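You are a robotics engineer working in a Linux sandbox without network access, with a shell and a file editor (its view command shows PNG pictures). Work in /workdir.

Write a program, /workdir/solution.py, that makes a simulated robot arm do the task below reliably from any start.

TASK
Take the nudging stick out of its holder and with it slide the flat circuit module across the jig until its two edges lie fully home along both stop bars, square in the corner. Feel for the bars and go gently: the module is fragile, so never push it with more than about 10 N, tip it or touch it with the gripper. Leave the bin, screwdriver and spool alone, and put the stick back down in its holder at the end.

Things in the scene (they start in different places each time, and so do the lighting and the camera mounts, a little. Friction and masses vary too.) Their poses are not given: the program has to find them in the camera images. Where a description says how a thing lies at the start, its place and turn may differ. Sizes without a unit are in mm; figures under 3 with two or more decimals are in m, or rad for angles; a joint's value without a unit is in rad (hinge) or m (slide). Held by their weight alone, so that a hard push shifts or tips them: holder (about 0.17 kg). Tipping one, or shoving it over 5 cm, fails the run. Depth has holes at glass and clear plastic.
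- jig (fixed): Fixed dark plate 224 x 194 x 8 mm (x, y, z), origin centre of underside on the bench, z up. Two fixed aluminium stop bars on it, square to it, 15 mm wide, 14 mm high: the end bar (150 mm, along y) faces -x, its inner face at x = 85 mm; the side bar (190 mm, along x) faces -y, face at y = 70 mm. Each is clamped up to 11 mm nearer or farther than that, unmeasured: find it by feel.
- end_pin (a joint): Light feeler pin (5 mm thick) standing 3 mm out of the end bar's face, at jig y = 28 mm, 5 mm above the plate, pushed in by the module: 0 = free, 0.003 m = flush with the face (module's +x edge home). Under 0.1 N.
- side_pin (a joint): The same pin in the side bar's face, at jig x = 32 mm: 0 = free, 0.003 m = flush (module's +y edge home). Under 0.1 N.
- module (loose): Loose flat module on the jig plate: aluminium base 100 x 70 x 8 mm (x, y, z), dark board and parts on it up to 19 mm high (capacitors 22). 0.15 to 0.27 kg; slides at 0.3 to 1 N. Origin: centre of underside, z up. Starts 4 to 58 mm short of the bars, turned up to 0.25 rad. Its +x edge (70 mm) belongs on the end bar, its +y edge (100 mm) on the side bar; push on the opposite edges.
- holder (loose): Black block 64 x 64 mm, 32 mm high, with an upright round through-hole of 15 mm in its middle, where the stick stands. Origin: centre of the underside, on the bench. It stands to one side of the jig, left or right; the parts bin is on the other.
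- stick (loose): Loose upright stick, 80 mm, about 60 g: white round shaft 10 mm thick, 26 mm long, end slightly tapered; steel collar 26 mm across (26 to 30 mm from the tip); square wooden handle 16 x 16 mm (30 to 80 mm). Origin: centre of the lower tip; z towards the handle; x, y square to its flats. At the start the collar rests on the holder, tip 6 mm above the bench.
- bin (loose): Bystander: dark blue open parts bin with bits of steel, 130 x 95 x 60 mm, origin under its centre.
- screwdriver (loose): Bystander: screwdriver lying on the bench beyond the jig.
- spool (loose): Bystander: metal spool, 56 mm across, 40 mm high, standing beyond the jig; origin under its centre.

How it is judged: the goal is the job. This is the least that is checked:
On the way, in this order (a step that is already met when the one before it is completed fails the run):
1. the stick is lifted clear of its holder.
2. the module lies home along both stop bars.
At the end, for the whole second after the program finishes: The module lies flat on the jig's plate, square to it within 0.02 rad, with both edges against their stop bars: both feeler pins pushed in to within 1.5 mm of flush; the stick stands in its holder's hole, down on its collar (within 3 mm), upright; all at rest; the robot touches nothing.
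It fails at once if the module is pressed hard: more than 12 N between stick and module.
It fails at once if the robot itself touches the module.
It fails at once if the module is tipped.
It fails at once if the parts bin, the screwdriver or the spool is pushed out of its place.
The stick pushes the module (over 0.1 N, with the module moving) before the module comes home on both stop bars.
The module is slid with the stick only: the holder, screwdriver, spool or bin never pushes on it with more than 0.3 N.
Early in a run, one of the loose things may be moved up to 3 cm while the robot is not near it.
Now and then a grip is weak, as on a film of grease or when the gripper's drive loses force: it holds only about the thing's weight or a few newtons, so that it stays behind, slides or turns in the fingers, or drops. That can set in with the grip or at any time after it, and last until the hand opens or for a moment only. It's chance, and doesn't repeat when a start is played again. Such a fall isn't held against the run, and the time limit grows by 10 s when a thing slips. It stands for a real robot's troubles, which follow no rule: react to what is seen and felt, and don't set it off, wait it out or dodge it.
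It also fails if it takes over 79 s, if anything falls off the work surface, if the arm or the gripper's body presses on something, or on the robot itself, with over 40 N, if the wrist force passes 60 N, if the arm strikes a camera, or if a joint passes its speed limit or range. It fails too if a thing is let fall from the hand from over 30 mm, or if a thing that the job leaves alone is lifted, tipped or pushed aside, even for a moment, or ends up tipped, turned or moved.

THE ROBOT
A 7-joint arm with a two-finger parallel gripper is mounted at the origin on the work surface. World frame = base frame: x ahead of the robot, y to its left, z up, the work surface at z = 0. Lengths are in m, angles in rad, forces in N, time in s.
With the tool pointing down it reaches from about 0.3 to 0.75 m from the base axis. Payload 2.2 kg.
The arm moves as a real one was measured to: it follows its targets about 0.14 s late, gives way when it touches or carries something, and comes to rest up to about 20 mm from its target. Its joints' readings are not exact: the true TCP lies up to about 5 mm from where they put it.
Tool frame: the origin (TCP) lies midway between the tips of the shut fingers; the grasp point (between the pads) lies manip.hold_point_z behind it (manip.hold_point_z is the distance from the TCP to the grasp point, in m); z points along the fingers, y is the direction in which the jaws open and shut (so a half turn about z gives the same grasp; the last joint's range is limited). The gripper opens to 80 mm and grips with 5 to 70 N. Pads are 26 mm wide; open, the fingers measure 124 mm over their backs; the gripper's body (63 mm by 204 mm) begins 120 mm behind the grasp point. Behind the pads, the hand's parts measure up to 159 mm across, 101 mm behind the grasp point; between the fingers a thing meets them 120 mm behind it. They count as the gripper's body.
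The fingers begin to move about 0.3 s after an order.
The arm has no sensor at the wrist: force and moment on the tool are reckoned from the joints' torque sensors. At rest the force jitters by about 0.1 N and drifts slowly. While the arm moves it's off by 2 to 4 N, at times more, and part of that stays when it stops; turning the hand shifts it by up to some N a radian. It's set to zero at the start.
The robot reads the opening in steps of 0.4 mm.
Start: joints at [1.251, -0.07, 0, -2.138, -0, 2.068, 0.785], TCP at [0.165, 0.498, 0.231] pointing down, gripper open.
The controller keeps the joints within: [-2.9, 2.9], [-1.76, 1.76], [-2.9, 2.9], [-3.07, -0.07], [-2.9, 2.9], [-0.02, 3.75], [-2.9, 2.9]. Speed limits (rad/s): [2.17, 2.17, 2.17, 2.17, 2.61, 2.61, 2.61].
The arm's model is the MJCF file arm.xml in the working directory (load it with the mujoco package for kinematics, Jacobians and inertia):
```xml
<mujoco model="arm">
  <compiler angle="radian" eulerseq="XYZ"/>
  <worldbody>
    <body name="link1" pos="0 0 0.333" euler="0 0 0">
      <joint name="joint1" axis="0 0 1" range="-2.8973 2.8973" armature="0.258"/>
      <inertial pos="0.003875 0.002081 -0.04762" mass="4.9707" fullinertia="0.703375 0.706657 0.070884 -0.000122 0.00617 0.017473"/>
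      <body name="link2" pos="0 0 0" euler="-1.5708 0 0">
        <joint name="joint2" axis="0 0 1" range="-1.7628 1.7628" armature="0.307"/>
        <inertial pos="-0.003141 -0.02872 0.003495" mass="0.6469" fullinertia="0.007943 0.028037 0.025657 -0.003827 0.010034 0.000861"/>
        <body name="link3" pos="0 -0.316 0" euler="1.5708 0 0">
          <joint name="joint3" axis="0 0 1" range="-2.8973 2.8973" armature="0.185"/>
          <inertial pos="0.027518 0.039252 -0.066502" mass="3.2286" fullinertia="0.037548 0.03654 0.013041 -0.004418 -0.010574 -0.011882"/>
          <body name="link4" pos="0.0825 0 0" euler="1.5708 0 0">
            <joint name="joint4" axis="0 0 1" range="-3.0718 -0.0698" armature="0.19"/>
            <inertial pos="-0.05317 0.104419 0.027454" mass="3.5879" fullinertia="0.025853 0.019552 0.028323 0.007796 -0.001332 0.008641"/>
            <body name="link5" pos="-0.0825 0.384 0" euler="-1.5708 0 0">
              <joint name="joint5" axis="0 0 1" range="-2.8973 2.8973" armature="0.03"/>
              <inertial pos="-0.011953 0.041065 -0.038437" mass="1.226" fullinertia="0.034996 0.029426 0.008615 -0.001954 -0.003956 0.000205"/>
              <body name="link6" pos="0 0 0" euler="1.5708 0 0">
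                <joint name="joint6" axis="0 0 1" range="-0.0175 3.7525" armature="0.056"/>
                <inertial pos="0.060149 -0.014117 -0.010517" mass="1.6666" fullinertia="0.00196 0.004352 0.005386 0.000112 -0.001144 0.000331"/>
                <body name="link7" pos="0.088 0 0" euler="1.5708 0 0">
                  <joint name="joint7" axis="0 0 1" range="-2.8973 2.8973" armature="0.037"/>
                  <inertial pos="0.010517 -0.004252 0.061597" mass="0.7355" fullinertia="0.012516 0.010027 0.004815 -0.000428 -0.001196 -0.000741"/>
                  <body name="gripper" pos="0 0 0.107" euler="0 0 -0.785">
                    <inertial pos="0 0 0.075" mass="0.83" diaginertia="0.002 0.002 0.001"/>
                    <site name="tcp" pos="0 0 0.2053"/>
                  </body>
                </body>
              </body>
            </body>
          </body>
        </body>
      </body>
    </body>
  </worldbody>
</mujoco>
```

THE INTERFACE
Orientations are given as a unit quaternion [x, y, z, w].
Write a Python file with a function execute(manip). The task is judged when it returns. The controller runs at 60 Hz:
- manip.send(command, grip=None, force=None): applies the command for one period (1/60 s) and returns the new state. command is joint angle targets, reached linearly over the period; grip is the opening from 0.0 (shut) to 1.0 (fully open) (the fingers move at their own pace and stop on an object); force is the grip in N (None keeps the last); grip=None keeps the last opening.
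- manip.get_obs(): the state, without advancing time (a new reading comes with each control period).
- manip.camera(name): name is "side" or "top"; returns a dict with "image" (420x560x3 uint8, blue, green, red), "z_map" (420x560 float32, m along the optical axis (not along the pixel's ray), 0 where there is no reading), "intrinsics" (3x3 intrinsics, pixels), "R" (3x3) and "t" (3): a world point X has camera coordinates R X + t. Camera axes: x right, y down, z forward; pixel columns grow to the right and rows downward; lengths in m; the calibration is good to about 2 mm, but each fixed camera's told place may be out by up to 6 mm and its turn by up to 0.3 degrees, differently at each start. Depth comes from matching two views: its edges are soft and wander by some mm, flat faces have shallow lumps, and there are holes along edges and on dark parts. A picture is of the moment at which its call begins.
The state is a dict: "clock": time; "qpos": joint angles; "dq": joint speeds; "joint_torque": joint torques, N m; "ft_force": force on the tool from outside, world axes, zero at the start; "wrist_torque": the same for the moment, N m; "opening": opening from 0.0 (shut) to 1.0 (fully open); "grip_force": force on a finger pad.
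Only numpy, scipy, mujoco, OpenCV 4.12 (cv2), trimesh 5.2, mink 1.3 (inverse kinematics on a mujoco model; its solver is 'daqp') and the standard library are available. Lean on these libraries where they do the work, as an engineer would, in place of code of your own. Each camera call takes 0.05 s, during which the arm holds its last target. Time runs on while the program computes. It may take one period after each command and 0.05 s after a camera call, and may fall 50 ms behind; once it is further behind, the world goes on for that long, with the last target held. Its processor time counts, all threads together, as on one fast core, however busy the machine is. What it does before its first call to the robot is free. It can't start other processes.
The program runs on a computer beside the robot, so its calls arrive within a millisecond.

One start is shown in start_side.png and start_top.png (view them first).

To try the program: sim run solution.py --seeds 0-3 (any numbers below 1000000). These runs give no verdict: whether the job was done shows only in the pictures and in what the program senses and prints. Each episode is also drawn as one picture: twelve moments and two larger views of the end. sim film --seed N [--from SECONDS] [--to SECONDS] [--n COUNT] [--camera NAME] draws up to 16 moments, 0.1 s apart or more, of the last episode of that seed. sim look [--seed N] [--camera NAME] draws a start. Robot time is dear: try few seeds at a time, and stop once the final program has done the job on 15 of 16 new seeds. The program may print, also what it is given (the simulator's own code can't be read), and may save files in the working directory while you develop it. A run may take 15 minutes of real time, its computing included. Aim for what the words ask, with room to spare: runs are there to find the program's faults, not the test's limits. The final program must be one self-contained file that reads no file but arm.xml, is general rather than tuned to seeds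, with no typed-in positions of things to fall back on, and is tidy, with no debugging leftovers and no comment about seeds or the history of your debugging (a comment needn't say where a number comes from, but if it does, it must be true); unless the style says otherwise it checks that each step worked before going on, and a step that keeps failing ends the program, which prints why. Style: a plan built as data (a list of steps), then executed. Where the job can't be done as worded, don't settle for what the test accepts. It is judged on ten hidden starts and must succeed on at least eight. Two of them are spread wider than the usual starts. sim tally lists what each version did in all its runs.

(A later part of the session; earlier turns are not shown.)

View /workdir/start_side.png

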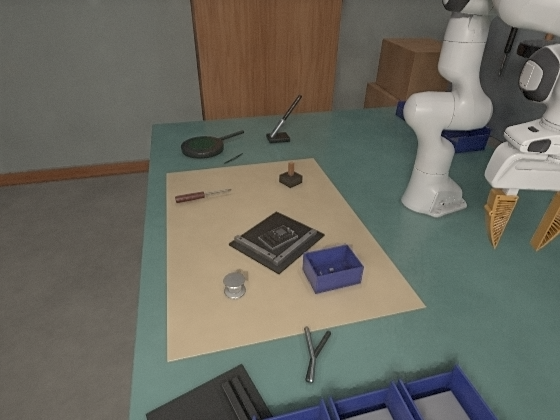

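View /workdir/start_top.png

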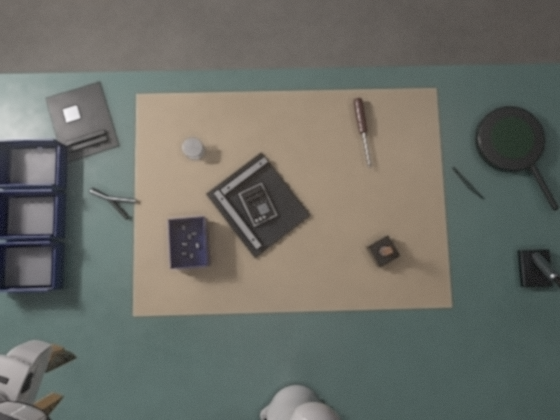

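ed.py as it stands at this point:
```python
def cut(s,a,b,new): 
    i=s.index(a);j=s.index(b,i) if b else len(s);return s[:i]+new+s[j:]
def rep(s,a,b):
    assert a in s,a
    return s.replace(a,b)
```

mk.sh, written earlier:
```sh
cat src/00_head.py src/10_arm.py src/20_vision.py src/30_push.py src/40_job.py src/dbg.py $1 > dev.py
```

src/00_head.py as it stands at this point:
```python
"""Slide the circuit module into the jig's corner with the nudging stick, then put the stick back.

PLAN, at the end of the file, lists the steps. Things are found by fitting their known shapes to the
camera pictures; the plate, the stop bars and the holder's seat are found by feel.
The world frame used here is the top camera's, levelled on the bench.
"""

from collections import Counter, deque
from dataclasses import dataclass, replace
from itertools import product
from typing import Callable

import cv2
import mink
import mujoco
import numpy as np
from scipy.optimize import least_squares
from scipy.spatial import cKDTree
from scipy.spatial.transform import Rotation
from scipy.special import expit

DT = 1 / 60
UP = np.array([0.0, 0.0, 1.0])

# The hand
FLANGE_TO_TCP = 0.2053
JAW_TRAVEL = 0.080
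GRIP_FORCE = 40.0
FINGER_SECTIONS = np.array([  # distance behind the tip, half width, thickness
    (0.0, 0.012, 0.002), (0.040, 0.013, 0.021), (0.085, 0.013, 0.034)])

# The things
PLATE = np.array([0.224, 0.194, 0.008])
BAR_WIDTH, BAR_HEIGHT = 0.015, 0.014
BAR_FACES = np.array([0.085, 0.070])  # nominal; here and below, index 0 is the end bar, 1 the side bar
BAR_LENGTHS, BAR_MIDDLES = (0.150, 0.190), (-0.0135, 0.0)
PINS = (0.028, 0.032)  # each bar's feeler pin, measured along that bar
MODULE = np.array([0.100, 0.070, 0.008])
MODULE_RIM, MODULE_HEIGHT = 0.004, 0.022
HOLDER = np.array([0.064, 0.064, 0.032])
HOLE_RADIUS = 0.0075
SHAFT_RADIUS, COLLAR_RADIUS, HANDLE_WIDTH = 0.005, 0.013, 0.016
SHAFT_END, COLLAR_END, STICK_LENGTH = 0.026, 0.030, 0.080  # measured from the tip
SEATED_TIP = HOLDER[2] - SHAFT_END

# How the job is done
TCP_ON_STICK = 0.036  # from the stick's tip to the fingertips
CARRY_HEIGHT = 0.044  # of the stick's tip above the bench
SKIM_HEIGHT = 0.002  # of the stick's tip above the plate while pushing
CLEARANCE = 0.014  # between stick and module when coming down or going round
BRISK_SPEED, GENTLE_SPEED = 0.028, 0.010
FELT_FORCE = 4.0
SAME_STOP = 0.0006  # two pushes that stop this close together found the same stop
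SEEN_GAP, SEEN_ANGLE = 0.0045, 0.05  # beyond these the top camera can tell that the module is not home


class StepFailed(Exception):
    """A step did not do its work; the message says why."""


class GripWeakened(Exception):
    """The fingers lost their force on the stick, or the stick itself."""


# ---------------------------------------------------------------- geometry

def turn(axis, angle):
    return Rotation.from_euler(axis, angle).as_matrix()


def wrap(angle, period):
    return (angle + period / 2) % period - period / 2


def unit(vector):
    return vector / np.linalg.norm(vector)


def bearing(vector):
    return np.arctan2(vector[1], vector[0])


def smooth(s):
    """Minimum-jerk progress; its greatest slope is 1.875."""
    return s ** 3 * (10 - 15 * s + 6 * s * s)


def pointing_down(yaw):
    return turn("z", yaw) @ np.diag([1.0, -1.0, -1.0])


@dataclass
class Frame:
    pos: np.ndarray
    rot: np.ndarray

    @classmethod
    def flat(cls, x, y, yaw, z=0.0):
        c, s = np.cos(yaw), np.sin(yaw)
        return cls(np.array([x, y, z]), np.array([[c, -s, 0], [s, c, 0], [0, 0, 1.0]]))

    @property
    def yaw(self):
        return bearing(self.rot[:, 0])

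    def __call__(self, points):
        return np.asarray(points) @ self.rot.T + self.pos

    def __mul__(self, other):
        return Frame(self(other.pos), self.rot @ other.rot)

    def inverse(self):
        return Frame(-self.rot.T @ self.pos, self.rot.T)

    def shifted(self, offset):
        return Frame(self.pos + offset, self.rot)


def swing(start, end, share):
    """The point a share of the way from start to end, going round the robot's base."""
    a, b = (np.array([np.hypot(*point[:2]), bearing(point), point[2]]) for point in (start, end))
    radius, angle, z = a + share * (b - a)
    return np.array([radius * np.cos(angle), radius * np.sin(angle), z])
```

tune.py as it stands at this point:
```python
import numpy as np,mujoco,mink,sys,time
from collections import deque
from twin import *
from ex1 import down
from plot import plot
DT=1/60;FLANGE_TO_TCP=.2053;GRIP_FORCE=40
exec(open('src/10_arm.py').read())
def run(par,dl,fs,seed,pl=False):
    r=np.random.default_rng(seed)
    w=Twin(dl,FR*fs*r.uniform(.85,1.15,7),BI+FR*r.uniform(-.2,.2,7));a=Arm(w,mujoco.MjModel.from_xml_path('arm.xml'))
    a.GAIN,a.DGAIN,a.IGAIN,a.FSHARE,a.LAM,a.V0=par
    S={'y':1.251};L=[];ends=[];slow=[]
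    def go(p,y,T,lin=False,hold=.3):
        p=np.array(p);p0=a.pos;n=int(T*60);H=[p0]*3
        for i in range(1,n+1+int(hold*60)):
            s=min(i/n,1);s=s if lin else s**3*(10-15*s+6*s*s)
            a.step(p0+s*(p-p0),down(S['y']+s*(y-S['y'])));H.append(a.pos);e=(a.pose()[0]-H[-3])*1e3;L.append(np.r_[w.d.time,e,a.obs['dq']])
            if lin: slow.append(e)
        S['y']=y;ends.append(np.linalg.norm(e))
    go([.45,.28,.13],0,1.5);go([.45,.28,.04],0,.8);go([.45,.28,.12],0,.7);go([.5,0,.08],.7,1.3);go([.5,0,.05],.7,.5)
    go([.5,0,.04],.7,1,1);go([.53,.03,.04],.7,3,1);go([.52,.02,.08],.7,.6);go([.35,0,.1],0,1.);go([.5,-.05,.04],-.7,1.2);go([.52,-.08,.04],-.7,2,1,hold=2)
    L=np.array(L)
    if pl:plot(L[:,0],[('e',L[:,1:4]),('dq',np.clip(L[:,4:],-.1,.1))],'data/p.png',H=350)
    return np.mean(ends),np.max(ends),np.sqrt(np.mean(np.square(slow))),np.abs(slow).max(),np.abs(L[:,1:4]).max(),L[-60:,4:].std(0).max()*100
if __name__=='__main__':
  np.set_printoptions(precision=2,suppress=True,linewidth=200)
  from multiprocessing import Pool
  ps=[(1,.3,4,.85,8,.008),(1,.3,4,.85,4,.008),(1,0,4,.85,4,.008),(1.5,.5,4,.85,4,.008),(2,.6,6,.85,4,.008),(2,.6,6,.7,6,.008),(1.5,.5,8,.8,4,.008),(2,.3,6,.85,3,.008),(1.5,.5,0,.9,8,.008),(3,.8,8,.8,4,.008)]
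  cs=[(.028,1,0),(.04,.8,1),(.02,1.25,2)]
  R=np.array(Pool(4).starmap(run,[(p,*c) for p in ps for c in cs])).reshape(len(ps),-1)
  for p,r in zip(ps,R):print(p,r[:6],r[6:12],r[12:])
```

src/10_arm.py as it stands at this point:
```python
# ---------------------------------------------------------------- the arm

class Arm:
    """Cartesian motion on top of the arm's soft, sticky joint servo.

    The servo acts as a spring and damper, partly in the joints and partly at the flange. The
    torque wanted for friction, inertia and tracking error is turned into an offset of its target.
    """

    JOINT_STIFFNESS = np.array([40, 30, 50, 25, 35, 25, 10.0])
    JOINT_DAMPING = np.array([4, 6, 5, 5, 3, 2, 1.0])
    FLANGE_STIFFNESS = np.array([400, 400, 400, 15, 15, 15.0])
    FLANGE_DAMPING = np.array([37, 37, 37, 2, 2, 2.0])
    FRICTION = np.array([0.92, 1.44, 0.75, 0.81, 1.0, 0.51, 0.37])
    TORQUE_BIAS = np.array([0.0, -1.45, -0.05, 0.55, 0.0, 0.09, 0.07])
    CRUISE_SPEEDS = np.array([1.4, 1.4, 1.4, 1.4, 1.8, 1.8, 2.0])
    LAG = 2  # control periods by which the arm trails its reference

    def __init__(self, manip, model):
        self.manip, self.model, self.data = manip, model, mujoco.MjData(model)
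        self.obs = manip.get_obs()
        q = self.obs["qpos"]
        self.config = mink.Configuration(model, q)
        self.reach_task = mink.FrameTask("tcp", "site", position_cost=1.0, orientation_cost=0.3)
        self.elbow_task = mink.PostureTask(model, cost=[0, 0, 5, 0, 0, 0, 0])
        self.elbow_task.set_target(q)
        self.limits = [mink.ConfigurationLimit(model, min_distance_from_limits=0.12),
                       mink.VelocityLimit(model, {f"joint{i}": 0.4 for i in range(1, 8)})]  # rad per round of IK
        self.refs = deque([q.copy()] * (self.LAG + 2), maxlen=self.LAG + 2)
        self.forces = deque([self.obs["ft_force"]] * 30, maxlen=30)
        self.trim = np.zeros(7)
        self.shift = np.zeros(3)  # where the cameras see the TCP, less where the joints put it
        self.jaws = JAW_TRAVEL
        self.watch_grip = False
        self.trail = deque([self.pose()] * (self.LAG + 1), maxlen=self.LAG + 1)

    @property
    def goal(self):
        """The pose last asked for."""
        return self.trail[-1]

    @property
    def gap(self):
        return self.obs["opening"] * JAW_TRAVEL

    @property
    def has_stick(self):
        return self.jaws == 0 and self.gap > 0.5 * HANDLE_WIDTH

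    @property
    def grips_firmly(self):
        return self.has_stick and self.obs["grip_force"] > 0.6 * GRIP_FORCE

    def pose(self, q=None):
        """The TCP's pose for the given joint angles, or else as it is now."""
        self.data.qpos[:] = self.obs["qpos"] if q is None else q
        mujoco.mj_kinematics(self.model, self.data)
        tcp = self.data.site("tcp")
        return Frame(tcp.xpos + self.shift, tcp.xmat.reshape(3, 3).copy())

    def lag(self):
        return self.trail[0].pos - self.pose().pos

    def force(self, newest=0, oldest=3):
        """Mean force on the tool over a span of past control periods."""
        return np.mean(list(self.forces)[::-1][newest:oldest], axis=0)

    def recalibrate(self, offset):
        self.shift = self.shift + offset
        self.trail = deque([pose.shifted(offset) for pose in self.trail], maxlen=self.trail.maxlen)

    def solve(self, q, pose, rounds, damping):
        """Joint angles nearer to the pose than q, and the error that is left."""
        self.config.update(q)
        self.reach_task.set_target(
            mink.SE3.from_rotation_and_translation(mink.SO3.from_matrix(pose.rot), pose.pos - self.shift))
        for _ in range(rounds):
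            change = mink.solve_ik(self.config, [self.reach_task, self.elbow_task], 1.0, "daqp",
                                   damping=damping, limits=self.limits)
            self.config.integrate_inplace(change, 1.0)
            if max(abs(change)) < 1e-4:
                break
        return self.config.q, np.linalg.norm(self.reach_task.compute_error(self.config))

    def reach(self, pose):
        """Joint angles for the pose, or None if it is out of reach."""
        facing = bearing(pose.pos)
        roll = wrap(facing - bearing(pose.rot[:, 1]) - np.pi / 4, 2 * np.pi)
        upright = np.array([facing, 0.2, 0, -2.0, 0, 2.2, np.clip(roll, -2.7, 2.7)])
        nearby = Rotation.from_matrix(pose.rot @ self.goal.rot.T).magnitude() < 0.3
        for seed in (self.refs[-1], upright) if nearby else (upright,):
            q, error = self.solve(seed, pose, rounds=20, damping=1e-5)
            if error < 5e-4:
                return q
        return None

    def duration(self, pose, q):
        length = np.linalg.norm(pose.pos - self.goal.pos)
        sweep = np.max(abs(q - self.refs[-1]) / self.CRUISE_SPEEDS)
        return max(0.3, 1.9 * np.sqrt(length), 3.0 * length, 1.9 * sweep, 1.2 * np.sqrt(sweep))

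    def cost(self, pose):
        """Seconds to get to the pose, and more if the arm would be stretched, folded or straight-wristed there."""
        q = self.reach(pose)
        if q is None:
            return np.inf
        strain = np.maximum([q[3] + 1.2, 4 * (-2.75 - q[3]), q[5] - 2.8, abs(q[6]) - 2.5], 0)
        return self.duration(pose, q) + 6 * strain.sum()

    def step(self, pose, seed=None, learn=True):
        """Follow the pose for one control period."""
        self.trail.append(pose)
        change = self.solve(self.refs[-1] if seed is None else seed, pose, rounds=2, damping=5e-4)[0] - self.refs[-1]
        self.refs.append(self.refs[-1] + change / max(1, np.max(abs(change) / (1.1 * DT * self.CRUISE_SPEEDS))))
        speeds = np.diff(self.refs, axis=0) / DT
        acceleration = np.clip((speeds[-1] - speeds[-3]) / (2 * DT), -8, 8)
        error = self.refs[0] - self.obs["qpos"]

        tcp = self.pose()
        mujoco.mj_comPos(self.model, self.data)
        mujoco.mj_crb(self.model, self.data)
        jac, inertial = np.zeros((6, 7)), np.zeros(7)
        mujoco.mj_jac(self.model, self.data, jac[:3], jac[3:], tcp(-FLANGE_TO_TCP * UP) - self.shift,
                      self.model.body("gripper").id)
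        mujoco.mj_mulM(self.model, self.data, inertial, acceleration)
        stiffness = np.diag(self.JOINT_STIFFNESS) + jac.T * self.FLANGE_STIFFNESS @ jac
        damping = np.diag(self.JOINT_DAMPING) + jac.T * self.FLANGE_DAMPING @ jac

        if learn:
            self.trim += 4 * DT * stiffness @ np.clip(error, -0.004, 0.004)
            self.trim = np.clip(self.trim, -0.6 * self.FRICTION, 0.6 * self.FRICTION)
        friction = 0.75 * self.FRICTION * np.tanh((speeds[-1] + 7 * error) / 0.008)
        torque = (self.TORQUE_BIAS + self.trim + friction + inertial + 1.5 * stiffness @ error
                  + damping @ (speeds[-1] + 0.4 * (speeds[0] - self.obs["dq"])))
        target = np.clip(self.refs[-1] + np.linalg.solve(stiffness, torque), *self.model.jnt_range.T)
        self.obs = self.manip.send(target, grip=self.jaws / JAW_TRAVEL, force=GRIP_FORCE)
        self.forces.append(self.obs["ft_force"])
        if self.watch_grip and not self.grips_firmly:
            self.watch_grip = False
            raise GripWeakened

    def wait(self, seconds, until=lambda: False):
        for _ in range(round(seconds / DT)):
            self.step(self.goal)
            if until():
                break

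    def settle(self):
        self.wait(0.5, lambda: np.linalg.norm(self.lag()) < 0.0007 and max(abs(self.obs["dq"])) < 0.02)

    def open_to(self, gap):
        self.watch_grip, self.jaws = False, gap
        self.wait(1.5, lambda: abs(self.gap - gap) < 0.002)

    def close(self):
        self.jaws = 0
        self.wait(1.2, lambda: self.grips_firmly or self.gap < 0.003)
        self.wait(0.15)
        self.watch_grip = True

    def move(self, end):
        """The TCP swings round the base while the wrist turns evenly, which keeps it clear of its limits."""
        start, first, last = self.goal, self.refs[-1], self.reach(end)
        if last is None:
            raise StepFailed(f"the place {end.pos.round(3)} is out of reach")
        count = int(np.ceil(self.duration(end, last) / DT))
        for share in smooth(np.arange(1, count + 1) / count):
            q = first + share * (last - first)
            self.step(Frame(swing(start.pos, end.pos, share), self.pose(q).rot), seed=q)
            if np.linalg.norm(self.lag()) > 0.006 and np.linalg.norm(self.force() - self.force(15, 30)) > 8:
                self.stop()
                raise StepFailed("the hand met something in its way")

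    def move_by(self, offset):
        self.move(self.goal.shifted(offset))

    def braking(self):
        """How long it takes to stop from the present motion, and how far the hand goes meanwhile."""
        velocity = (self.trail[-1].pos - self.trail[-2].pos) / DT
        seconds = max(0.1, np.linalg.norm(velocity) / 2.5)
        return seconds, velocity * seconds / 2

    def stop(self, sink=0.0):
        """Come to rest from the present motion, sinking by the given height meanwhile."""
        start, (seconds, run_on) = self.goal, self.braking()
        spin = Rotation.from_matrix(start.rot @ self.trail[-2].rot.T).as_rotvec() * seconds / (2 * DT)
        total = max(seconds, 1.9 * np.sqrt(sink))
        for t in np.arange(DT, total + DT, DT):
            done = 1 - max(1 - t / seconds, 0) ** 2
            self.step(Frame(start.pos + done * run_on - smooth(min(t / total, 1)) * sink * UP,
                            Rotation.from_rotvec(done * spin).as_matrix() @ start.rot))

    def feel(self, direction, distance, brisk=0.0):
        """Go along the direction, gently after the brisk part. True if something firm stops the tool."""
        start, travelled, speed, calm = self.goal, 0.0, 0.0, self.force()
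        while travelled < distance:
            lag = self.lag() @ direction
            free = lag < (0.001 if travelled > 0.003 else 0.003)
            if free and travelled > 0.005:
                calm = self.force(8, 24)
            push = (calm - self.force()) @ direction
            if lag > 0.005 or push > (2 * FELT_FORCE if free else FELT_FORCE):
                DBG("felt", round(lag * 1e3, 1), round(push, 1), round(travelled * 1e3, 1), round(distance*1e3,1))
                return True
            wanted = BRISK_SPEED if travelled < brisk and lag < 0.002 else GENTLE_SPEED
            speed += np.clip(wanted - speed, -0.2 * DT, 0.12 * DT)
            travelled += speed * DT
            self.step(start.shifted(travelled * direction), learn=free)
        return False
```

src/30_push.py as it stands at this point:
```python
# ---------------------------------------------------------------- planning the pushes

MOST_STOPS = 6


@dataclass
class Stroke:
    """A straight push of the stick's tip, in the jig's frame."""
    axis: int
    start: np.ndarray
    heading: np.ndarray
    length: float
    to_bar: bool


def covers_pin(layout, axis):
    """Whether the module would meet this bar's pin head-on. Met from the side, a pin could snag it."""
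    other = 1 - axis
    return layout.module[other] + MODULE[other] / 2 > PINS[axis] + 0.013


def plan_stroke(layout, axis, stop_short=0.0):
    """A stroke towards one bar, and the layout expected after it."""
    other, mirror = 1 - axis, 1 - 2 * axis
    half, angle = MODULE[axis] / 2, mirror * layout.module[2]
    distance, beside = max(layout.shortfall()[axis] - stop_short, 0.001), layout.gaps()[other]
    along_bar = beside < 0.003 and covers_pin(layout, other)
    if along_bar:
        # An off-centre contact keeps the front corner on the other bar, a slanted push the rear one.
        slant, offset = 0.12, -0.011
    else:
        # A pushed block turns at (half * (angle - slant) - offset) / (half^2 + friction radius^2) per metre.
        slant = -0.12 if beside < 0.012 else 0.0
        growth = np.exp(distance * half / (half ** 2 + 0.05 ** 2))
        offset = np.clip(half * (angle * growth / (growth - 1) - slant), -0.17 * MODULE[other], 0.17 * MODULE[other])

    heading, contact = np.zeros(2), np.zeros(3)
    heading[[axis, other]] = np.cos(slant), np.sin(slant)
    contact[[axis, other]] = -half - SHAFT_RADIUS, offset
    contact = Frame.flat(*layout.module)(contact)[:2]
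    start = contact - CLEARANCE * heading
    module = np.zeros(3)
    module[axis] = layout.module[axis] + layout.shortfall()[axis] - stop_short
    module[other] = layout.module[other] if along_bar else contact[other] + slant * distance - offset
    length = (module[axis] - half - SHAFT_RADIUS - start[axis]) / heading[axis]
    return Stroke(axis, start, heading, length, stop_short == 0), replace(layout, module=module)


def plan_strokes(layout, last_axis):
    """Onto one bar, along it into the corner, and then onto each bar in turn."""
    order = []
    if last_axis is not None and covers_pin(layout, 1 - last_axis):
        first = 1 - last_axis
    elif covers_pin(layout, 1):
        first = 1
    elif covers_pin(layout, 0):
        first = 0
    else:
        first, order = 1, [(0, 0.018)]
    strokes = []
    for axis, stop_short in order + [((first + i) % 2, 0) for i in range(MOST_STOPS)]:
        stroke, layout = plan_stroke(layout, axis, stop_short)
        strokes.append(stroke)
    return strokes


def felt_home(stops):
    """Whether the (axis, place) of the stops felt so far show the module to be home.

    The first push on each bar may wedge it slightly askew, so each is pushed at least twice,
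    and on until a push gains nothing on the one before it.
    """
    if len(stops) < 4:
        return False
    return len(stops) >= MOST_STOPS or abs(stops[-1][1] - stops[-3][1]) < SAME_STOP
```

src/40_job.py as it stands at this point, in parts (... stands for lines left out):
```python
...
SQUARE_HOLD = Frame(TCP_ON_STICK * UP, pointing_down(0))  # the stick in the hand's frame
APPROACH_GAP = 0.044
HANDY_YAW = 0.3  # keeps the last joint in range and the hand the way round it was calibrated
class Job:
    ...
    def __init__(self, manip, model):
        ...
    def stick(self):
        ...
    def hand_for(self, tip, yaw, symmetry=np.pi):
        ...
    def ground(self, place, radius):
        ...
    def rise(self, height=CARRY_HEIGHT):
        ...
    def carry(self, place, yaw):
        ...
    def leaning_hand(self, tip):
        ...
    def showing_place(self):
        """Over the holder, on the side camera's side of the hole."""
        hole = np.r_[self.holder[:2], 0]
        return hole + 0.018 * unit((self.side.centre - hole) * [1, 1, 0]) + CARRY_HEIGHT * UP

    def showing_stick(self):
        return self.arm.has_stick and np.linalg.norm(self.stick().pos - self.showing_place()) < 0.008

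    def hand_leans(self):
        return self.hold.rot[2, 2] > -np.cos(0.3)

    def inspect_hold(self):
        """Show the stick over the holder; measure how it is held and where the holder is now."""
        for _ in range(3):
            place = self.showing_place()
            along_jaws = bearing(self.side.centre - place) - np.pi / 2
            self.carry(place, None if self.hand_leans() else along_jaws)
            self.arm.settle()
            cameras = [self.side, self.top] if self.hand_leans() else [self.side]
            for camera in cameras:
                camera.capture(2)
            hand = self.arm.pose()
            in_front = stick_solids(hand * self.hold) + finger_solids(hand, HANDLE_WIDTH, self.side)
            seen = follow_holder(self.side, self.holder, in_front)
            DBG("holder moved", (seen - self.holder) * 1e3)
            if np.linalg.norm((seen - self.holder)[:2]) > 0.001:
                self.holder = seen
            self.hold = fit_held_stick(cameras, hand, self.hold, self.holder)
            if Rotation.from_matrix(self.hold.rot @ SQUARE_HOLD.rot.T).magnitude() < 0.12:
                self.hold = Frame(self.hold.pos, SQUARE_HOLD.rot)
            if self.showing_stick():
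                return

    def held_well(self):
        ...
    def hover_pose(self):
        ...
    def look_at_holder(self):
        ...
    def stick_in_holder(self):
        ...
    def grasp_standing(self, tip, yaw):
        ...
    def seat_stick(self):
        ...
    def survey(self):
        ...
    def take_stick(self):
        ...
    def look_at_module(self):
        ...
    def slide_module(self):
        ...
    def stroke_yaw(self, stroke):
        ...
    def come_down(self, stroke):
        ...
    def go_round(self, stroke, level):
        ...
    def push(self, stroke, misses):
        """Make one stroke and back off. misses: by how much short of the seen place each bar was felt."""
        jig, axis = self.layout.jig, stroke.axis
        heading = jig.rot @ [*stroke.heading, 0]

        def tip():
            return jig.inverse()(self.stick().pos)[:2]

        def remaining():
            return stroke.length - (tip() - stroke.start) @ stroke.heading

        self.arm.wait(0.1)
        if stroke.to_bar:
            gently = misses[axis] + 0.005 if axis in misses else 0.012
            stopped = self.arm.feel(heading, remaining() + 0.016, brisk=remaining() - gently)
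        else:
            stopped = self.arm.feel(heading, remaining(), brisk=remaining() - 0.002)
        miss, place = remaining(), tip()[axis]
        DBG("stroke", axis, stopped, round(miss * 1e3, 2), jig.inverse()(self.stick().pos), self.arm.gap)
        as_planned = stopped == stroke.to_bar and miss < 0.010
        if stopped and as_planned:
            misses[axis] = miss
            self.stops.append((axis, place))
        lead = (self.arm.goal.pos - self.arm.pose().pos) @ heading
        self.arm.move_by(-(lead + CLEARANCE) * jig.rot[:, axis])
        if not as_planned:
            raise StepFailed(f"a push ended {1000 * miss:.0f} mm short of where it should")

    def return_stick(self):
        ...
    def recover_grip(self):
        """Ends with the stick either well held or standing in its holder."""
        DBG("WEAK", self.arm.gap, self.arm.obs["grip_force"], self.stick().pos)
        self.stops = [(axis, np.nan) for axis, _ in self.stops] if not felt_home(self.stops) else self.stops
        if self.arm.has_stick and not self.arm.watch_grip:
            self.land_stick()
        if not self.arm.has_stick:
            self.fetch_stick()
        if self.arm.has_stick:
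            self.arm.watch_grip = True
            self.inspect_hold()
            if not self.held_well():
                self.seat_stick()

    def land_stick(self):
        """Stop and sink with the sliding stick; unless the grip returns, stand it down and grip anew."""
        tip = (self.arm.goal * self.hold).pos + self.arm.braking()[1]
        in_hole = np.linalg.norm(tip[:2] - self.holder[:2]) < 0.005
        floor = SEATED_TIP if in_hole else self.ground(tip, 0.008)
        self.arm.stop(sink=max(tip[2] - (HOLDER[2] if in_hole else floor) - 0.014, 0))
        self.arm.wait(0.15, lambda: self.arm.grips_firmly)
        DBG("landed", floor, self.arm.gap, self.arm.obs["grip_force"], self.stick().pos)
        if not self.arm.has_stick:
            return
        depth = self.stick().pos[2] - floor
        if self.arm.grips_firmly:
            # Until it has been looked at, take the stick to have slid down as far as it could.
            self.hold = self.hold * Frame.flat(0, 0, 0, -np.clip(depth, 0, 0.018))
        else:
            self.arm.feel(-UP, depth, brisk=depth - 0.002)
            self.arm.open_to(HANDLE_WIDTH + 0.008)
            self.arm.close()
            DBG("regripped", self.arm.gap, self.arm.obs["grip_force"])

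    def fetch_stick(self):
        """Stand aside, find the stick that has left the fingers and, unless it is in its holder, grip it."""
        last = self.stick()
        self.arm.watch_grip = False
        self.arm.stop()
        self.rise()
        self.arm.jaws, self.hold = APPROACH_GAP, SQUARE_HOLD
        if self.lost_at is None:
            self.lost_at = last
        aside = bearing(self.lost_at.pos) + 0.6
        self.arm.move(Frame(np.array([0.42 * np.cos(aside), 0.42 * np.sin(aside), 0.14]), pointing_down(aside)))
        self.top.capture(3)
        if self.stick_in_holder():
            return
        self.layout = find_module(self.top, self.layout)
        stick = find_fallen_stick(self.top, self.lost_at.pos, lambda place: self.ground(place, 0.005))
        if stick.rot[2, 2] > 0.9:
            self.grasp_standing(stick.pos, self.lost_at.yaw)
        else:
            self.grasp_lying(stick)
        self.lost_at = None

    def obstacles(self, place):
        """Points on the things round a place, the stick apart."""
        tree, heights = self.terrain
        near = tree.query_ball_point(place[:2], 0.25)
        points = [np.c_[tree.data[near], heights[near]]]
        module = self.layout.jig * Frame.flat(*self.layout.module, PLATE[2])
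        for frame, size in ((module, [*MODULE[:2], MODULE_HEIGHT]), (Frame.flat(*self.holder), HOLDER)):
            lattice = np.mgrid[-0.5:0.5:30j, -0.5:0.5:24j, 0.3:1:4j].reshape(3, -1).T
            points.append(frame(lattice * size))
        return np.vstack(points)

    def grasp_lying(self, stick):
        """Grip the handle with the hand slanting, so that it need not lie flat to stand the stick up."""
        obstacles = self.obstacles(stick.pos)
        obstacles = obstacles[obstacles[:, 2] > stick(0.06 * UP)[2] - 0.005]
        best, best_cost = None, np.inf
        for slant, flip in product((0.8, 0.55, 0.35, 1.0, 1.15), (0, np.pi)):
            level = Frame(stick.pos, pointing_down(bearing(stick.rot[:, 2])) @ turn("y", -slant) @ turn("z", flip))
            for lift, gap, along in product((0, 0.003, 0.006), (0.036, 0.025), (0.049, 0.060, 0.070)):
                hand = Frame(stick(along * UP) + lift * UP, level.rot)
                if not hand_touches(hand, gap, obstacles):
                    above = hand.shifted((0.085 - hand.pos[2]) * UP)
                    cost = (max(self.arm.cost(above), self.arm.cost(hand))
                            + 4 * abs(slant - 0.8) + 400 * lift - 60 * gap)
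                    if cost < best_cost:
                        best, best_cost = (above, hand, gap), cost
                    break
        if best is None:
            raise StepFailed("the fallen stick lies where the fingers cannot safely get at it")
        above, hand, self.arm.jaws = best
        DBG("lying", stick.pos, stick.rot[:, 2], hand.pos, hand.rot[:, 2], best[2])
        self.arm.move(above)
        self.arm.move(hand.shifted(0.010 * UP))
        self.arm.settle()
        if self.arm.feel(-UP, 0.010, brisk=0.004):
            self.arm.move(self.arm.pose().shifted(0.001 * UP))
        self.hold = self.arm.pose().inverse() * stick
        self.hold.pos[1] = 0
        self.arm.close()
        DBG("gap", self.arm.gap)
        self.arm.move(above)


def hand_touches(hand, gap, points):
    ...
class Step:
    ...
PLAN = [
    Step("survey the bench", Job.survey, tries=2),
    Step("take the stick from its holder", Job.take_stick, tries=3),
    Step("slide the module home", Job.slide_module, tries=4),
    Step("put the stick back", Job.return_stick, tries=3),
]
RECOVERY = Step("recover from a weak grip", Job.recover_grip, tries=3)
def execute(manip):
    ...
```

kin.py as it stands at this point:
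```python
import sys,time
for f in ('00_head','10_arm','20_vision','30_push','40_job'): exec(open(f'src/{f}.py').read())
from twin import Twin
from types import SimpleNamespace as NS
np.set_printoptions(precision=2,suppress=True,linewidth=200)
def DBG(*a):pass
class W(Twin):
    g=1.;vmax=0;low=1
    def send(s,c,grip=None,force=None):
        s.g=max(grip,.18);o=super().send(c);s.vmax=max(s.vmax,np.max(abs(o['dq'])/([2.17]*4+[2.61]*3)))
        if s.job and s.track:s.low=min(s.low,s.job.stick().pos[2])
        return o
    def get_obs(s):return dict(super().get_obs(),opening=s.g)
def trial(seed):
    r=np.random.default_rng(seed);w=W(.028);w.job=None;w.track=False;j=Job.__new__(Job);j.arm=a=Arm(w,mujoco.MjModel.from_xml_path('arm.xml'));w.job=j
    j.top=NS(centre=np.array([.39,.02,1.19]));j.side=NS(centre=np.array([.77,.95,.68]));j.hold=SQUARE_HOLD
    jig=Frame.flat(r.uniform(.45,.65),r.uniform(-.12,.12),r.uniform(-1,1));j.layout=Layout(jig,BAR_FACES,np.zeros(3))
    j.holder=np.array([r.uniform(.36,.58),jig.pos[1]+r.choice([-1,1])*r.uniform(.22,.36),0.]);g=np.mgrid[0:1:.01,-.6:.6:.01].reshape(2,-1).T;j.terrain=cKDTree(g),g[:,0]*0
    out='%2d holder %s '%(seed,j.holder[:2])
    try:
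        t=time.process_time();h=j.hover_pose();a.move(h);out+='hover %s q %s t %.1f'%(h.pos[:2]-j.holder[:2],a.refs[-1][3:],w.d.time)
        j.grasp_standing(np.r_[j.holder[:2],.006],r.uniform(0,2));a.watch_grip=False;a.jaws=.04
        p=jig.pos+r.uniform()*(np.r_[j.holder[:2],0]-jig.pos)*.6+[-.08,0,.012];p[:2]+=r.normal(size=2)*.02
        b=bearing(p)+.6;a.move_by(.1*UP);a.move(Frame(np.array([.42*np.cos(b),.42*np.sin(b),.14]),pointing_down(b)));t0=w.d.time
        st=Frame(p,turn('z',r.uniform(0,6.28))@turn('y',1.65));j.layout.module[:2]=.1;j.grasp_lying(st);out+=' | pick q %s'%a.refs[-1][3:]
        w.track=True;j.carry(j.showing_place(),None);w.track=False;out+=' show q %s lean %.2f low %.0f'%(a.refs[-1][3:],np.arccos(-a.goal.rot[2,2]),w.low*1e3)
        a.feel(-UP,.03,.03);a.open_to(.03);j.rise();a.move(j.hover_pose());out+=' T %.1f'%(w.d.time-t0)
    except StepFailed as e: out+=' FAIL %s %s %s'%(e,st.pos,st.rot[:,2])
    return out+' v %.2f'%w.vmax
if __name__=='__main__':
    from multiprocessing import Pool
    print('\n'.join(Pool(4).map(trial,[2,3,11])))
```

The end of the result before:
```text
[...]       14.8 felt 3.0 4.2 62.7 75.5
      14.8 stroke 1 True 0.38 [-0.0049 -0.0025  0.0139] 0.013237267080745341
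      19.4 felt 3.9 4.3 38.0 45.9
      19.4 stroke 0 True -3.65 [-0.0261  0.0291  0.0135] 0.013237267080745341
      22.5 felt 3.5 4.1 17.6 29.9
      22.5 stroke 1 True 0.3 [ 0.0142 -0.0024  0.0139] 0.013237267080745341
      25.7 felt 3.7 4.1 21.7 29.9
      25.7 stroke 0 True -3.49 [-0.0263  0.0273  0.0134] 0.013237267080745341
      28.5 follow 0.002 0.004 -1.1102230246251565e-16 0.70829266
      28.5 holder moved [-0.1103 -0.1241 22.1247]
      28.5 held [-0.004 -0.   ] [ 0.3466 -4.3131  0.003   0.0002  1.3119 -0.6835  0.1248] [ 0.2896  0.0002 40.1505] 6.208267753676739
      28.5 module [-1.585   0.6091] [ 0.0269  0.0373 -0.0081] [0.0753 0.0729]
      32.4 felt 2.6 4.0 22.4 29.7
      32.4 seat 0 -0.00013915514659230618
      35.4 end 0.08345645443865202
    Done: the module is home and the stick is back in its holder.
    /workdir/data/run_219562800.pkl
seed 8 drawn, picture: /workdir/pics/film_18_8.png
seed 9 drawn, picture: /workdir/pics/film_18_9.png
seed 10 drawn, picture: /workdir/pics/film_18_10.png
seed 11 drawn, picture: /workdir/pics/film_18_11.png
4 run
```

```bash
cd /workdir; cat > gp.py <<'E'
import pickle,sys,numpy as np
for f in sys.argv[1:]:
    log,_=pickle.load(open(f,'rb'));print(f);last=None
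    for a,b in zip(log,log[1:]):
        if a['opening']*80<17 and b['opening']*80<17 and (abs(a['opening']-b['opening'])>1e-3 or abs(a['grip_force']-b['grip_force'])>.3):
            print('  %.2f gap %.2f gf %.1f z %.4f'%(b['clock'],b['opening']*80,b['grip_force'],b['ref'][2]),end=';')
    print()
E
python gp.py data/run_21956*.pkl data/run_219292546.pkl data/run_219286460.pkl; python - <<'E'
import pickle
log,_=pickle.load(open('/workdir/data/run_219402662.pkl','rb'))
print([(round(l['clock'],2),round(l['opening']*80,1),round(l['grip_force'],1)) for l in log if 9.0<l['clock']<10.8])
E
```

```text
data/run_219562772.pkl
  6.39 gap 15.38 gf 8.5 z 0.0421;  6.41 gap 13.95 gf 36.2 z 0.0421;  6.42 gap 13.95 gf 40.0 z 0.0421;  19.35 gap 13.60 gf 40.0 z 0.0461;  19.58 gap 13.95 gf 40.0 z 0.0461;  25.68 gap 13.60 gf 40.0 z 0.0461;  25.97 gap 13.95 gf 40.0 z 0.0461;  33.29 gap 14.31 gf 19.6 z 0.0421;  33.31 gap 15.03 gf 10.0 z 0.0421;  33.33 gap 16.10 gf 0.1 z 0.0421;
data/run_219562800.pkl
  6.48 gap 15.38 gf 8.5 z 0.0414;  6.50 gap 13.95 gf 36.3 z 0.0414;  6.52 gap 13.95 gf 40.0 z 0.0414;  8.38 gap 13.24 gf 40.0 z 0.0794;  33.03 gap 13.95 gf 23.9 z 0.0455;  33.05 gap 14.67 gf 13.7 z 0.0455;  33.07 gap 15.74 gf 2.8 z 0.0455;  33.08 gap 16.81 gf 0.0 z 0.0455;
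data/run_219564367.pkl
  6.92 gap 15.38 gf 8.5 z 0.0412;  6.93 gap 13.95 gf 38.1 z 0.0412;  6.95 gap 13.95 gf 40.0 z 0.0412;  35.90 gap 14.31 gf 19.4 z 0.0411;  35.92 gap 15.03 gf 9.9 z 0.0411;  35.93 gap 16.10 gf 0.5 z 0.0411;
data/run_219565064.pkl
  7.24 gap 15.38 gf 9.0 z 0.0395;  7.26 gap 13.95 gf 40.5 z 0.0395;  7.28 gap 13.95 gf 40.0 z 0.0395;  37.19 gap 14.67 gf 18.6 z 0.0395;  37.21 gap 15.38 gf 7.4 z 0.0395;  37.23 gap 16.46 gf 1.4 z 0.0395;
data/run_219292546.pkl
  6.38 gap 15.38 gf 8.5 z 0.0408;  6.40 gap 13.95 gf 35.4 z 0.0408;  6.42 gap 13.95 gf 40.0 z 0.0408;  9.58 gap 13.60 gf 40.2 z 0.0507;  9.60 gap 13.95 gf 22.3 z 0.0503;  9.62 gap 15.03 gf 12.4 z 0.0498;  9.63 gap 15.38 gf 6.9 z 0.0495;  9.65 gap 15.38 gf 5.0 z 0.0492;  9.67 gap 15.74 gf 4.3 z 0.0490;  9.68 gap 15.74 gf 4.0 z 0.0489;  9.70 gap 13.60 gf 40.3 z 0.0489;  9.72 gap 13.24 gf 40.0 z 0.0489;  44.42 gap 13.95 gf 24.0 z 0.0444;  44.44 gap 14.67 gf 13.7 z 0.0444;  44.46 gap 15.74 gf 2.9 z 0.0444;  44.48 gap 16.81 gf 0.0 z 0.0444;
data/run_219286460.pkl
  7.12 gap 15.38 gf 8.5 z 0.0415;  7.13 gap 13.95 gf 35.6 z 0.0415;  7.15 gap 13.95 gf 40.0 z 0.0415;  33.42 gap 13.60 gf 40.0 z 0.0455;  33.52 gap 13.95 gf 40.0 z 0.0455;  33.53 gap 13.60 gf 40.0 z 0.0455;  33.55 gap 13.95 gf 40.0 z 0.0455;  40.34 gap 14.31 gf 19.7 z 0.0427;  40.36 gap 15.03 gf 10.1 z 0.0427;  40.38 gap 16.10 gf 0.1 z 0.0427;
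[(9.01, 30.1, 0.0), (9.03, 28.3, 0.0), (9.04, 26.8, 0.0), (9.06, 25.0, 0.0), (9.07, 23.6, 0.0), (9.09, 21.8, 0.0), (9.11, 20.0, 0.0), (9.12, 18.6, 0.1), (9.14, 16.8, 0.0), (9.16, 15.4, 8.5), (9.18, 14.0, 40.5), (9.19, 14.0, 40.0), (9.21, 14.0, 40.0), (9.22, 14.0, 40.0), (9.24, 14.0, 40.0), (9.26, 14.0, 40.0), (9.28, 14.0, 40.0), (9.29, 14.0, 40.0), (9.31, 14.0, 40.0), (9.32, 14.0, 40.0), (9.34, 13.6, 29.8), (9.36, 14.7, 16.6), (9.38, 15.0, 9.2), (9.39, 15.4, 5.1), (9.41, 15.7, 3.0), (9.43, 15.7, 2.4), (9.44, 15.7, 2.1), (9.46, 15.7, 2.0), (9.47, 15.7, 1.9), (9.49, 15.7, 1.9), (9.51, 15.7, 1.8), (9.53, 15.7, 1.8), (9.54, 15.7, 1.8), (9.56, 15.7, 1.8), (9.57, 15.7, 1.8), (9.59, 15.7, 1.8), (9.61, 15.7, 1.8), (9.62, 15.7, 1.8), (9.64, 15.7, 1.8), (9.66, 15.7, 1.8), (9.68, 15.7, 1.8), (9.69, 15.7, 1.8), (9.71, 15.7, 1.8), (9.72, 15.7, 1.8), (9.74, 15.7, 1.8), (9.76, 15.7, 1.8), (9.78, 15.7, 1.8), (9.79, 15.7, 1.8), (9.81, 15.7, 1.8), (9.82, 15.7, 1.8), (9.84, 15.7, 1.8), (9.86, 15.7, 1.8), (9.88, 15.7, 1.8), (9.89, 15.7, 1.8), (9.91, 15.7, 1.8), (9.93, 15.7, 1.8), (9.94, 15.7, 1.8), (9.96, 15.7, 1.8), (9.97, 15.7, 1.8), (9.99, 16.1, 0.1), (10.01, 16.8, 0.0), (10.03, 17.9, 0.0), (10.04, 19.0, 0.0), (10.06, 20.4, 0.0), (10.07, 21.5, 0.0), (10.09, 22.2, 0.0), (10.11, 22.9, 0.0), (10.12, 23.3, 0.0), (10.14, 23.3, 0.0), (10.16, 23.6, 0.0), (10.18, 23.6, 0.0), (10.19, 23.6, 0.0), (10.21, 24.0, 0.0), (10.22, 24.0, 0.0), (10.24, 24.0, 0.0), (10.26, 24.0, 0.0), (10.28, 24.0, 0.0), (10.29, 24.0, 0.0), (10.31, 24.0, 0.0), (10.32, 24.0, 0.0), (10.34, 24.0, 0.0), (10.36, 24.0, 0.0), (10.38, 24.0, 0.0), (10.39, 24.0, 0.0), (10.41, 23.6, 0.0), (10.43, 22.9, 0.0), (10.44, 21.8, 0.0), (10.46, 20.8, 0.0), (10.47, 19.3, 0.0), (10.49, 17.9, 0.0), (10.51, 16.5, 0.0), (10.53, 15.0, 14.6), (10.54, 13.6, 39.6), (10.56, 13.2, 40.0), (10.57, 13.2, 40.0), (10.59, 13.2, 40.0), (10.61, 13.2, 40.0), (10.62, 13.2, 40.0), (10.64, 13.2, 40.0), (10.66, 13.2, 40.0), (10.68, 13.2, 40.0), (10.69, 13.2, 40.0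), (10.71, 13.2, 40.0), (10.72, 13.2, 40.0), (10.74, 13.2, 40.0), (10.76, 13.2, 40.0), (10.78, 13.2, 40.0), (10.79, 13.2, 40.0)]
```

```bash
cd /workdir; python - <<'E'
from ed import *
s=open('src/00_head.py').read()
s=rep(s,'"""The fingers lost their force on the stick, or the stick itself."""','"""The fingers lost their force on the stick, or it shifted between them or left them."""')
open('src/00_head.py','w').write(s)
s=open('src/10_arm.py').read()
s=rep(s,"        self.watch_grip = False\n        self.trail","        self.held_gap = None  # the pads' gap on the stick, while the grip is being watched\n        self.trail")
s=rep(s,'''        if self.watch_grip and not self.grips_firmly:
            self.watch_grip = False
''','''        if self.held_gap is not None and (not self.grips_firmly or abs(self.gap - self.held_gap) > 0.0006):
            self.held_gap = None
''')
s=rep(s,"self.watch_grip, self.jaws = False, gap","self.held_gap, self.jaws = None, gap")
s=rep(s,'''        self.wait(0.15)
        self.watch_grip = True
''','''        self.wait(0.15)
        self.held_gap = self.gap

    def regrip(self):
        """Let go for an instant, too short for a standing stick to topple, and grip again."""
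        self.held_gap, self.jaws = None, HANDLE_WIDTH + 0.009
        self.wait(0.2)
        self.jaws = 0
        self.wait(0.3)
        self.close()
''')
s=rep(s,'''stretched, folded or straight-wristed there."""''','''stretched, folded or low-wristed there."""''')
s=rep(s,'''        strain = np.maximum([q[3] + 1.2, 4 * (-2.75 - q[3]), q[5] - 2.8, abs(q[6]) - 2.5], 0)
''','''        self.pose(q)
        wrist_height = self.data.body("link5").xpos[2]
        strain = np.maximum([q[3] + 1.2, 4 * (-2.75 - q[3]), q[5] - 2.8, abs(q[6]) - 2.5, 50 * (0.18 - wrist_height)], 0)
''')
open('src/10_arm.py','w').write(s)

s=open('src/30_push.py').read()
s=rep(s,"    to_bar: bool\n","    to_bar: bool\n    after: Layout  # as expected\n")
s=rep(s,'"""A stroke towards one bar, and the layout expected after it."""','"""A stroke towards one bar that also turns the module square."""')
s=rep(s,"stop_short == 0), replace(layout, module=module)","stop_short == 0, replace(layout, module=module))")
s=rep(s,'''        stroke, layout = plan_stroke(layout, axis, stop_short)
        strokes.append(stroke)
''','''        strokes.append(plan_stroke(layout, axis, stop_short))
        layout = strokes[-1].after
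''')
open('src/30_push.py','w').write(s)

s=open('src/40_job.py').read()
s=rep(s,'''        if stopped and as_planned:
''','''        self.layout = stroke.after
        if stopped and as_planned:
''')
s=rep(s,'''    def inspect_hold(self):
        """Show the stick over the holder; measure how it is held and where the holder is now."""
''','''    def lift_out(self):
        """Lift until the fingers would be clear of a stick that stayed behind, and see if it has slid."""
        self.rise(SEATED_TIP + STICK_LENGTH - TCP_ON_STICK + 0.008)
        self.arm.settle()
        self.side.capture(2)
        slide = (fit_held_stick([self.side], self.arm.pose(), self.hold, self.holder).pos - self.hold.pos)[2]
        if slide > 0.006:
            self.hold = self.hold.shifted(slide * UP)

    def inspect_hold(self):
        """Show the stick over the holder; measure how it is held and where the holder is now."""
        if self.over_hole(self.stick().pos) and self.stick().pos[2] < HOLDER[2] and not self.hand_leans():
            self.lift_out()
''')
s=rep(s,"    def hand_leans(self):",'''    def over_hole(self, place):
        return np.linalg.norm(place[:2] - self.holder[:2]) < 0.006

    def hand_leans(self):''')
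s=rep(s,"if self.arm.has_stick and not self.arm.watch_grip:","if self.arm.has_stick and self.arm.held_gap is None:")
s=rep(s,"            self.arm.watch_grip = True\n","            self.arm.held_gap = self.arm.gap\n")
s=cut(s,"    def land_stick","    def obstacles",'''    def land_stick(self):
        """Stop and sink with the sliding stick until it stands. If the pads still slip on it, grip anew."""
        tip = (self.arm.goal * self.hold).pos + self.arm.braking()[1]
        floor = self.ground(tip, 0.008)
        self.arm.stop(sink=max(tip[2] - floor - 0.014, 0))
        if np.linalg.norm(self.arm.lag()) > 0.002:
            self.arm.move(self.arm.pose())
        if self.over_hole(tip):
            floor = SEATED_TIP
        elif floor > tip[2]:  # it was skimming the plate beside the module
            floor = tip[2] - SKIM_HEIGHT
        DBG("landed", floor, self.arm.gap, self.arm.obs["grip_force"], self.stick().pos)
        if not self.arm.has_stick:
            return
        depth = self.stick().pos[2] - floor
        holds = self.arm.feel(-UP, depth + 0.004, brisk=depth - 0.014 * self.arm.grips_firmly) and self.arm.grips_firmly
        self.hold = (self.arm.pose().inverse() * self.stick().shifted((floor - self.stick().pos[2]) * UP))
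        if self.arm.has_stick and not holds:
            self.arm.regrip()
        DBG("stood", holds, self.hold.pos, self.arm.gap, self.arm.obs["grip_force"])

    def fetch_stick(self):
        """Find the stick that has left the fingers and, unless it is in its holder, grip it."""
        if self.lost_at is None:
            self.lost_at = self.stick()
        self.arm.held_gap = None
        self.arm.stop()
        self.rise()
        self.arm.jaws, self.hold = APPROACH_GAP, SQUARE_HOLD
        aside = bearing(self.lost_at.pos) + 0.6
        self.arm.move(Frame(np.array([0.42 * np.cos(aside), 0.42 * np.sin(aside), 0.14]), pointing_down(aside)))
        self.top.capture(3)
        if not self.stick_in_holder():
            self.layout = find_module(self.top, self.layout)
            stick = find_fallen_stick(self.top, self.lost_at.pos, lambda place: self.ground(place, 0.005))
            if stick.rot[2, 2] > 0.9:
                self.grasp_standing(stick.pos, self.lost_at.yaw)
            else:
                self.grasp_lying(stick)
        self.lost_at = None

''')
s=rep(s,"(0.8, 0.55, 0.35, 1.0, 1.15)","(0.8, 0.55, 0.35, 0.2, 1.0, 1.15)")
open('src/40_job.py','w').write(s)
E
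sed -i 's/a.watch_grip=False/a.held_gap=None/; s/\[2,3,11\]/[2,3,11,23,28,4]/' kin.py;  OMP_NUM_THREADS=1 python kin.py; rm data/run_*; sh mk.sh src/drop.py; sim run dev.py --seeds 12-13
```

```text
 2 holder [ 0.38 -0.37] hover [-0.08 -0.04] q [-2.66  1.35  2.88 -0.96] t 3.0 | pick q [-2.89  0.3   2.71 -0.13] show q [-2.11  1.28  1.59  1.16] lean 1.45 low 42 T 9.0 v 0.72
 3 holder [ 0.49 -0.34] hover [-0.07  0.03] q [-2.61  1.68  3.04 -1.04] t 2.6 FAIL the fallen stick lies where the fingers cannot safely get at it [ 0.37 -0.02  0.01] [-0.77  0.63 -0.08] v 0.76
11 holder [ 0.37 -0.35] hover [-0.08 -0.05] q [-2.73  1.29  2.89 -0.91] t 3.0 | pick q [-2.93 -0.32  2.68  1.87] show q [-1.78  0.99  1.38  1.24] lean 1.45 low 43 T 9.3 v 0.76
23 holder [ 0.39 -0.31] hover [-0.06 -0.1 ] q [-2.64  1.32  2.88 -0.93] t 2.9 | pick q [-2.77 -1.37  2.82 -0.44] show q [-1.33  0.49  1.21 -1.92] lean 1.10 low 42 T 9.8 v 0.73
28 holder [ 0.37 -0.17] hover [-0.04 -0.1 ] q [-2.94  1.    2.92 -0.57] t 2.6 | pick q [-2.75 -1.31  1.93  0.5 ] show q [-2.55  0.61  2.22 -1.56] lean 0.50 low 43 T 8.5 v 0.76
 4 holder [ 0.38 -0.27] hover [-0.05 -0.1 ] q [-2.73  1.25  2.89 -0.86] t 2.8 | pick q [-1.57  0.21  1.66  1.12] show q [-2.25  0.99  1.79 -1.88] lean 1.10 low 43 T 9.8 v 0.75
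seed 12: ran (68.64 s, 3.34 s of it while the program computed)
  peaks (forces smoothed over 0.04 s; joint_speed as a share of its limit): {'wrist_N': 5.1, 'joint_speed': 0.83}
  printed:
      0.0 bars [0.0815 0.0825] [0.0818 0.0829]
      0.0 holder 1.419653
      0.0 survey [0.388 0.22  1.3  ] [0.6227 0.0848 0.    ] -0.5187493437808277 [0.0817 0.0827] [-0.0086 -0.     -0.0236]
      2.6 holder 1.4297175
      2.6 stick yaw -0.03011096459184892 [1.1321 0.148  0.2686 0.1474]
      2.6 holder [0.389  0.2178 1.2464] [0.0046 0.0052 0.0163] 0.08570597188142015
      2.6 hand [-2.0989 -2.085   0.5957] 8.648177854712575
      5.9 gap 0.0139527950310559
      6.8 held [ 0. -0.] [-0.8358  0.7624 -0.0105 -0.0001  0.852  -0.4897  0.543 ] [ 0.3316 -0.0001 35.235 ] 5.919677134213035
      7.5 follow 0.004 0.004 -2.220446049250313e-16 0.80313414
      7.5 holder moved [-0.1933 -0.3845 19.4116]
      7.5 held [ 0. -0.] [ 1.1497  1.3429  0.05   -0.0001  0.5119 -0.5891  0.5348] [ 1.2514 -0.0001 34.597 ] 5.994373074095019
      7.5 module [40.2622 47.7649] [-0.0086 -0.     -0.0237] [0.0817 0.0827]
      8.8 FORCED DROP
    The grip weakened during 'slide the module home'.
      9.1 WEAK 0.014310559006211181 19.6510711312294 [0.5074 0.1644 0.0444]
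      9.5 landed 0.002364583331912584 0.04400496894409938 0.0 [0.5185 0.1542 0.0151]
      10.4 stood False [ 0.0013 -0.      0.0325] 0.0003577639751552795 0.0
      12.0 fallen 67 [0.5471 0.2447 0.0139] [-0.9708 -0.2397  0.    ] {1: (array([-0.0051, -0.0001,  0.0352]), np.float64(18.159386300269833)), -1: (array([-0.0026,  0.0008,  0.0121]), np.float64(14.421709861762292))} {1: array([0.0118, 0.0081]), -1: array([0.0137, 0.0083])}
      12.0 lying [0.4916 0.2318 0.0166] [ 0.9626  0.25   -0.1045] [0.5388 0.2441 0.0115] [-0.3319 -0.0862 -0.9394] 0.036
      16.4 gap 0.013237267080745341
      20.4 follow 0.004 0.004 -2.220446049250313e-16 0.8178256
      20.4 holder moved [-0.2478 -0.6943 20.6887]
      20.4 held [ 0.004 -0.   ] [ 2.4467  0.4634 -0.0281 -2.1417  2.8925 -2.8703 -1.5628] [-47.8998  -2.1421   8.2252] 9.237058745755686
      24.5 felt 1.1 4.1 20.1 29.9
      24.5 seat 0 0.0007474174207148486
      29.8 holder 1.4292884
      29.8 stick yaw 1.36915956206201 [ 0.1431  0.2208 -1.0071  0.0993]
      29.8 holder [0.3877 0.2177 1.2417] [0.0006 0.0003 0.0235] 0.08484507778242917
      29.8 hand [-0.4352  0.0401  0.4415] 8.157776280225443
      33.8 gap 0.0139527950310559
      34.7 held [ 0. -0.] [-2.9506  3.0977  0.0039  0.0004  0.6613 -2.2182  1.9426] [ 3.136   0.0004 32.9019] 6.69756388566862
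      36.5 follow 0.004 0.004 0.0 0.83153766
      36.5 holder moved [ 0.4828 -0.5495 24.865 ]
      36.5 held [ 0. -0.] [-1.4656  0.8867  0.0179 -0.0002  0.2635 -0.0397  0.0717] [ 2.3268 -0.0002 35.1055] 8.17776946155013
      36.5 module [40.2321 47.7803] [-0.0086 -0.0001 -0.024 ] [0.0817 0.0827]
      40.4 felt 1.9 4.1 18.4 26.0
      40.4 plate 0.0008328977814165694
      42.2 stroke 0 False 0.58 [-0.0419 -0.0049  0.0107] 0.0139527950310559
      47.8 felt 2.8 4.1 68.3 76.5
      47.8 stroke 1 True -4.61 [0.0139 0.0123 0.0107] 0.0139527950310559
      52.2 felt 3.8 4.1 37.6 48.1
      52.2 stroke 0 True -1.22 [-0.0221  0.0387  0.0107] 0.0139527950310559
      55.4 felt 2.4 4.0 21.4 30.0
      55.4 stroke 1 True -4.58 [0.021  0.0123 0.0107] 0.0139527950310559
      58.4 felt 2.7 4.1 18.2 30.0
      58.4 stroke 0 True -1.06 [-0.0223  0.0368  0.0106] 0.0139527950310559
      60.8 follow 0.004 0.006 0.0 0.8080313
      60.8 holder moved [ 0.4689 -0.6893 25.9036]
      60.8 held [ 0. -0.] [ 1.2209  0.196   0.0088 -0.0002  0.4901 -0.1093  0.1299] [ 1.529  -0.0004 34.9077] 5.681062596482322
      60.8 module [-0.8504 -0.8278] [ 0.0325  0.0486 -0.0089] [0.0817 0.0827]
      64.5 felt 1.1 4.6 18.5 28.8
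      64.5 seat 0 0.0012225479657063075
      67.0 end 0.08429529317659878
    Done: the module is home and the stick is back in its holder.
    /workdir/data/run_219709024.pkl
seed 13: ran (16.42 s, 1.76 s of it while the program computed)
  peaks (forces smoothed over 0.04 s; joint_speed as a share of its limit): {'wrist_N': 4.92, 'joint_speed': 0.75}
  printed:
      0.0 bars [0.0745 0.0825] [0.0754 0.085 ]
      0.0 holder 1.3421053
      0.0 survey [ 0.456 -0.284  0.   ] [ 0.5469 -0.0645  0.    ] -0.3903477967799012 [0.075  0.0838] [-0.0099  0.0028 -0.0418]
      3.8 holder 1.3355263
      3.8 stick yaw 0.1929446614716953 [ 0.4129 -0.0537  0.1051  0.6798]
      3.8 holder [ 0.4556 -0.285   0.0048] [ 0.0019 -0.0007 -0.0139] 0.08476199636859993
      3.8 hand [-1.6506  2.8393  3.4357] 3.2069093221449845
      7.4 gap 0.0139527950310559
      8.3 held [ 0.004 -0.   ] [ 0.4657  3.8252  0.0051 -0.     -0.5881 -0.0045  0.3579] [-0.2201 -0.     32.1741] 6.088662381422096
      9.2 follow 0.002 0.008 -0.15000000000000008 0.92195123
      9.2 holder moved [  0.0899  -0.6008 -16.5703]
      9.2 held [ 0. -0.] [-0.5143  0.7307  0.0129  0.0001  0.5358 -0.4405  0.7578] [ 1.1322  0.0001 35.2653] 5.406496825041995
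      9.2 module [34.915  46.0279] [-0.0099  0.0027 -0.0399] [0.075  0.0838]
      9.9 FORCED DROP
    The grip weakened during 'slide the module home'.
      10.2 WEAK 0.014310559006211181 19.41850572824478 [ 0.4813 -0.1459  0.0444]
      10.8 landed 0.010173234062685443 0.04794037267080745 0.0 [ 0.4803 -0.0959  0.0244]
      11.8 stood False [ 0.0011 -0.      0.0309] 0.0003577639751552795 0.0
    'recover from a weak grip' failed: the stick has dropped and is not in sight.
      13.4 WEAK 0.04400496894409938 0.0 [0.387  0.1627 0.1035]
    'recover from a weak grip' failed: the stick has dropped and is not in sight.
      14.1 WEAK 0.04400496894409938 0.0 [0.3863 0.1644 0.1035]
    'recover from a weak grip' failed: the stick has dropped and is not in sight.
    Giving up.
    /workdir/data/run_219681341.pkl
seed 12 drawn, picture: /workdir/pics/film_20_12.png
seed 13 drawn, picture: /workdir/pics/film_20_13.png
2 run
```

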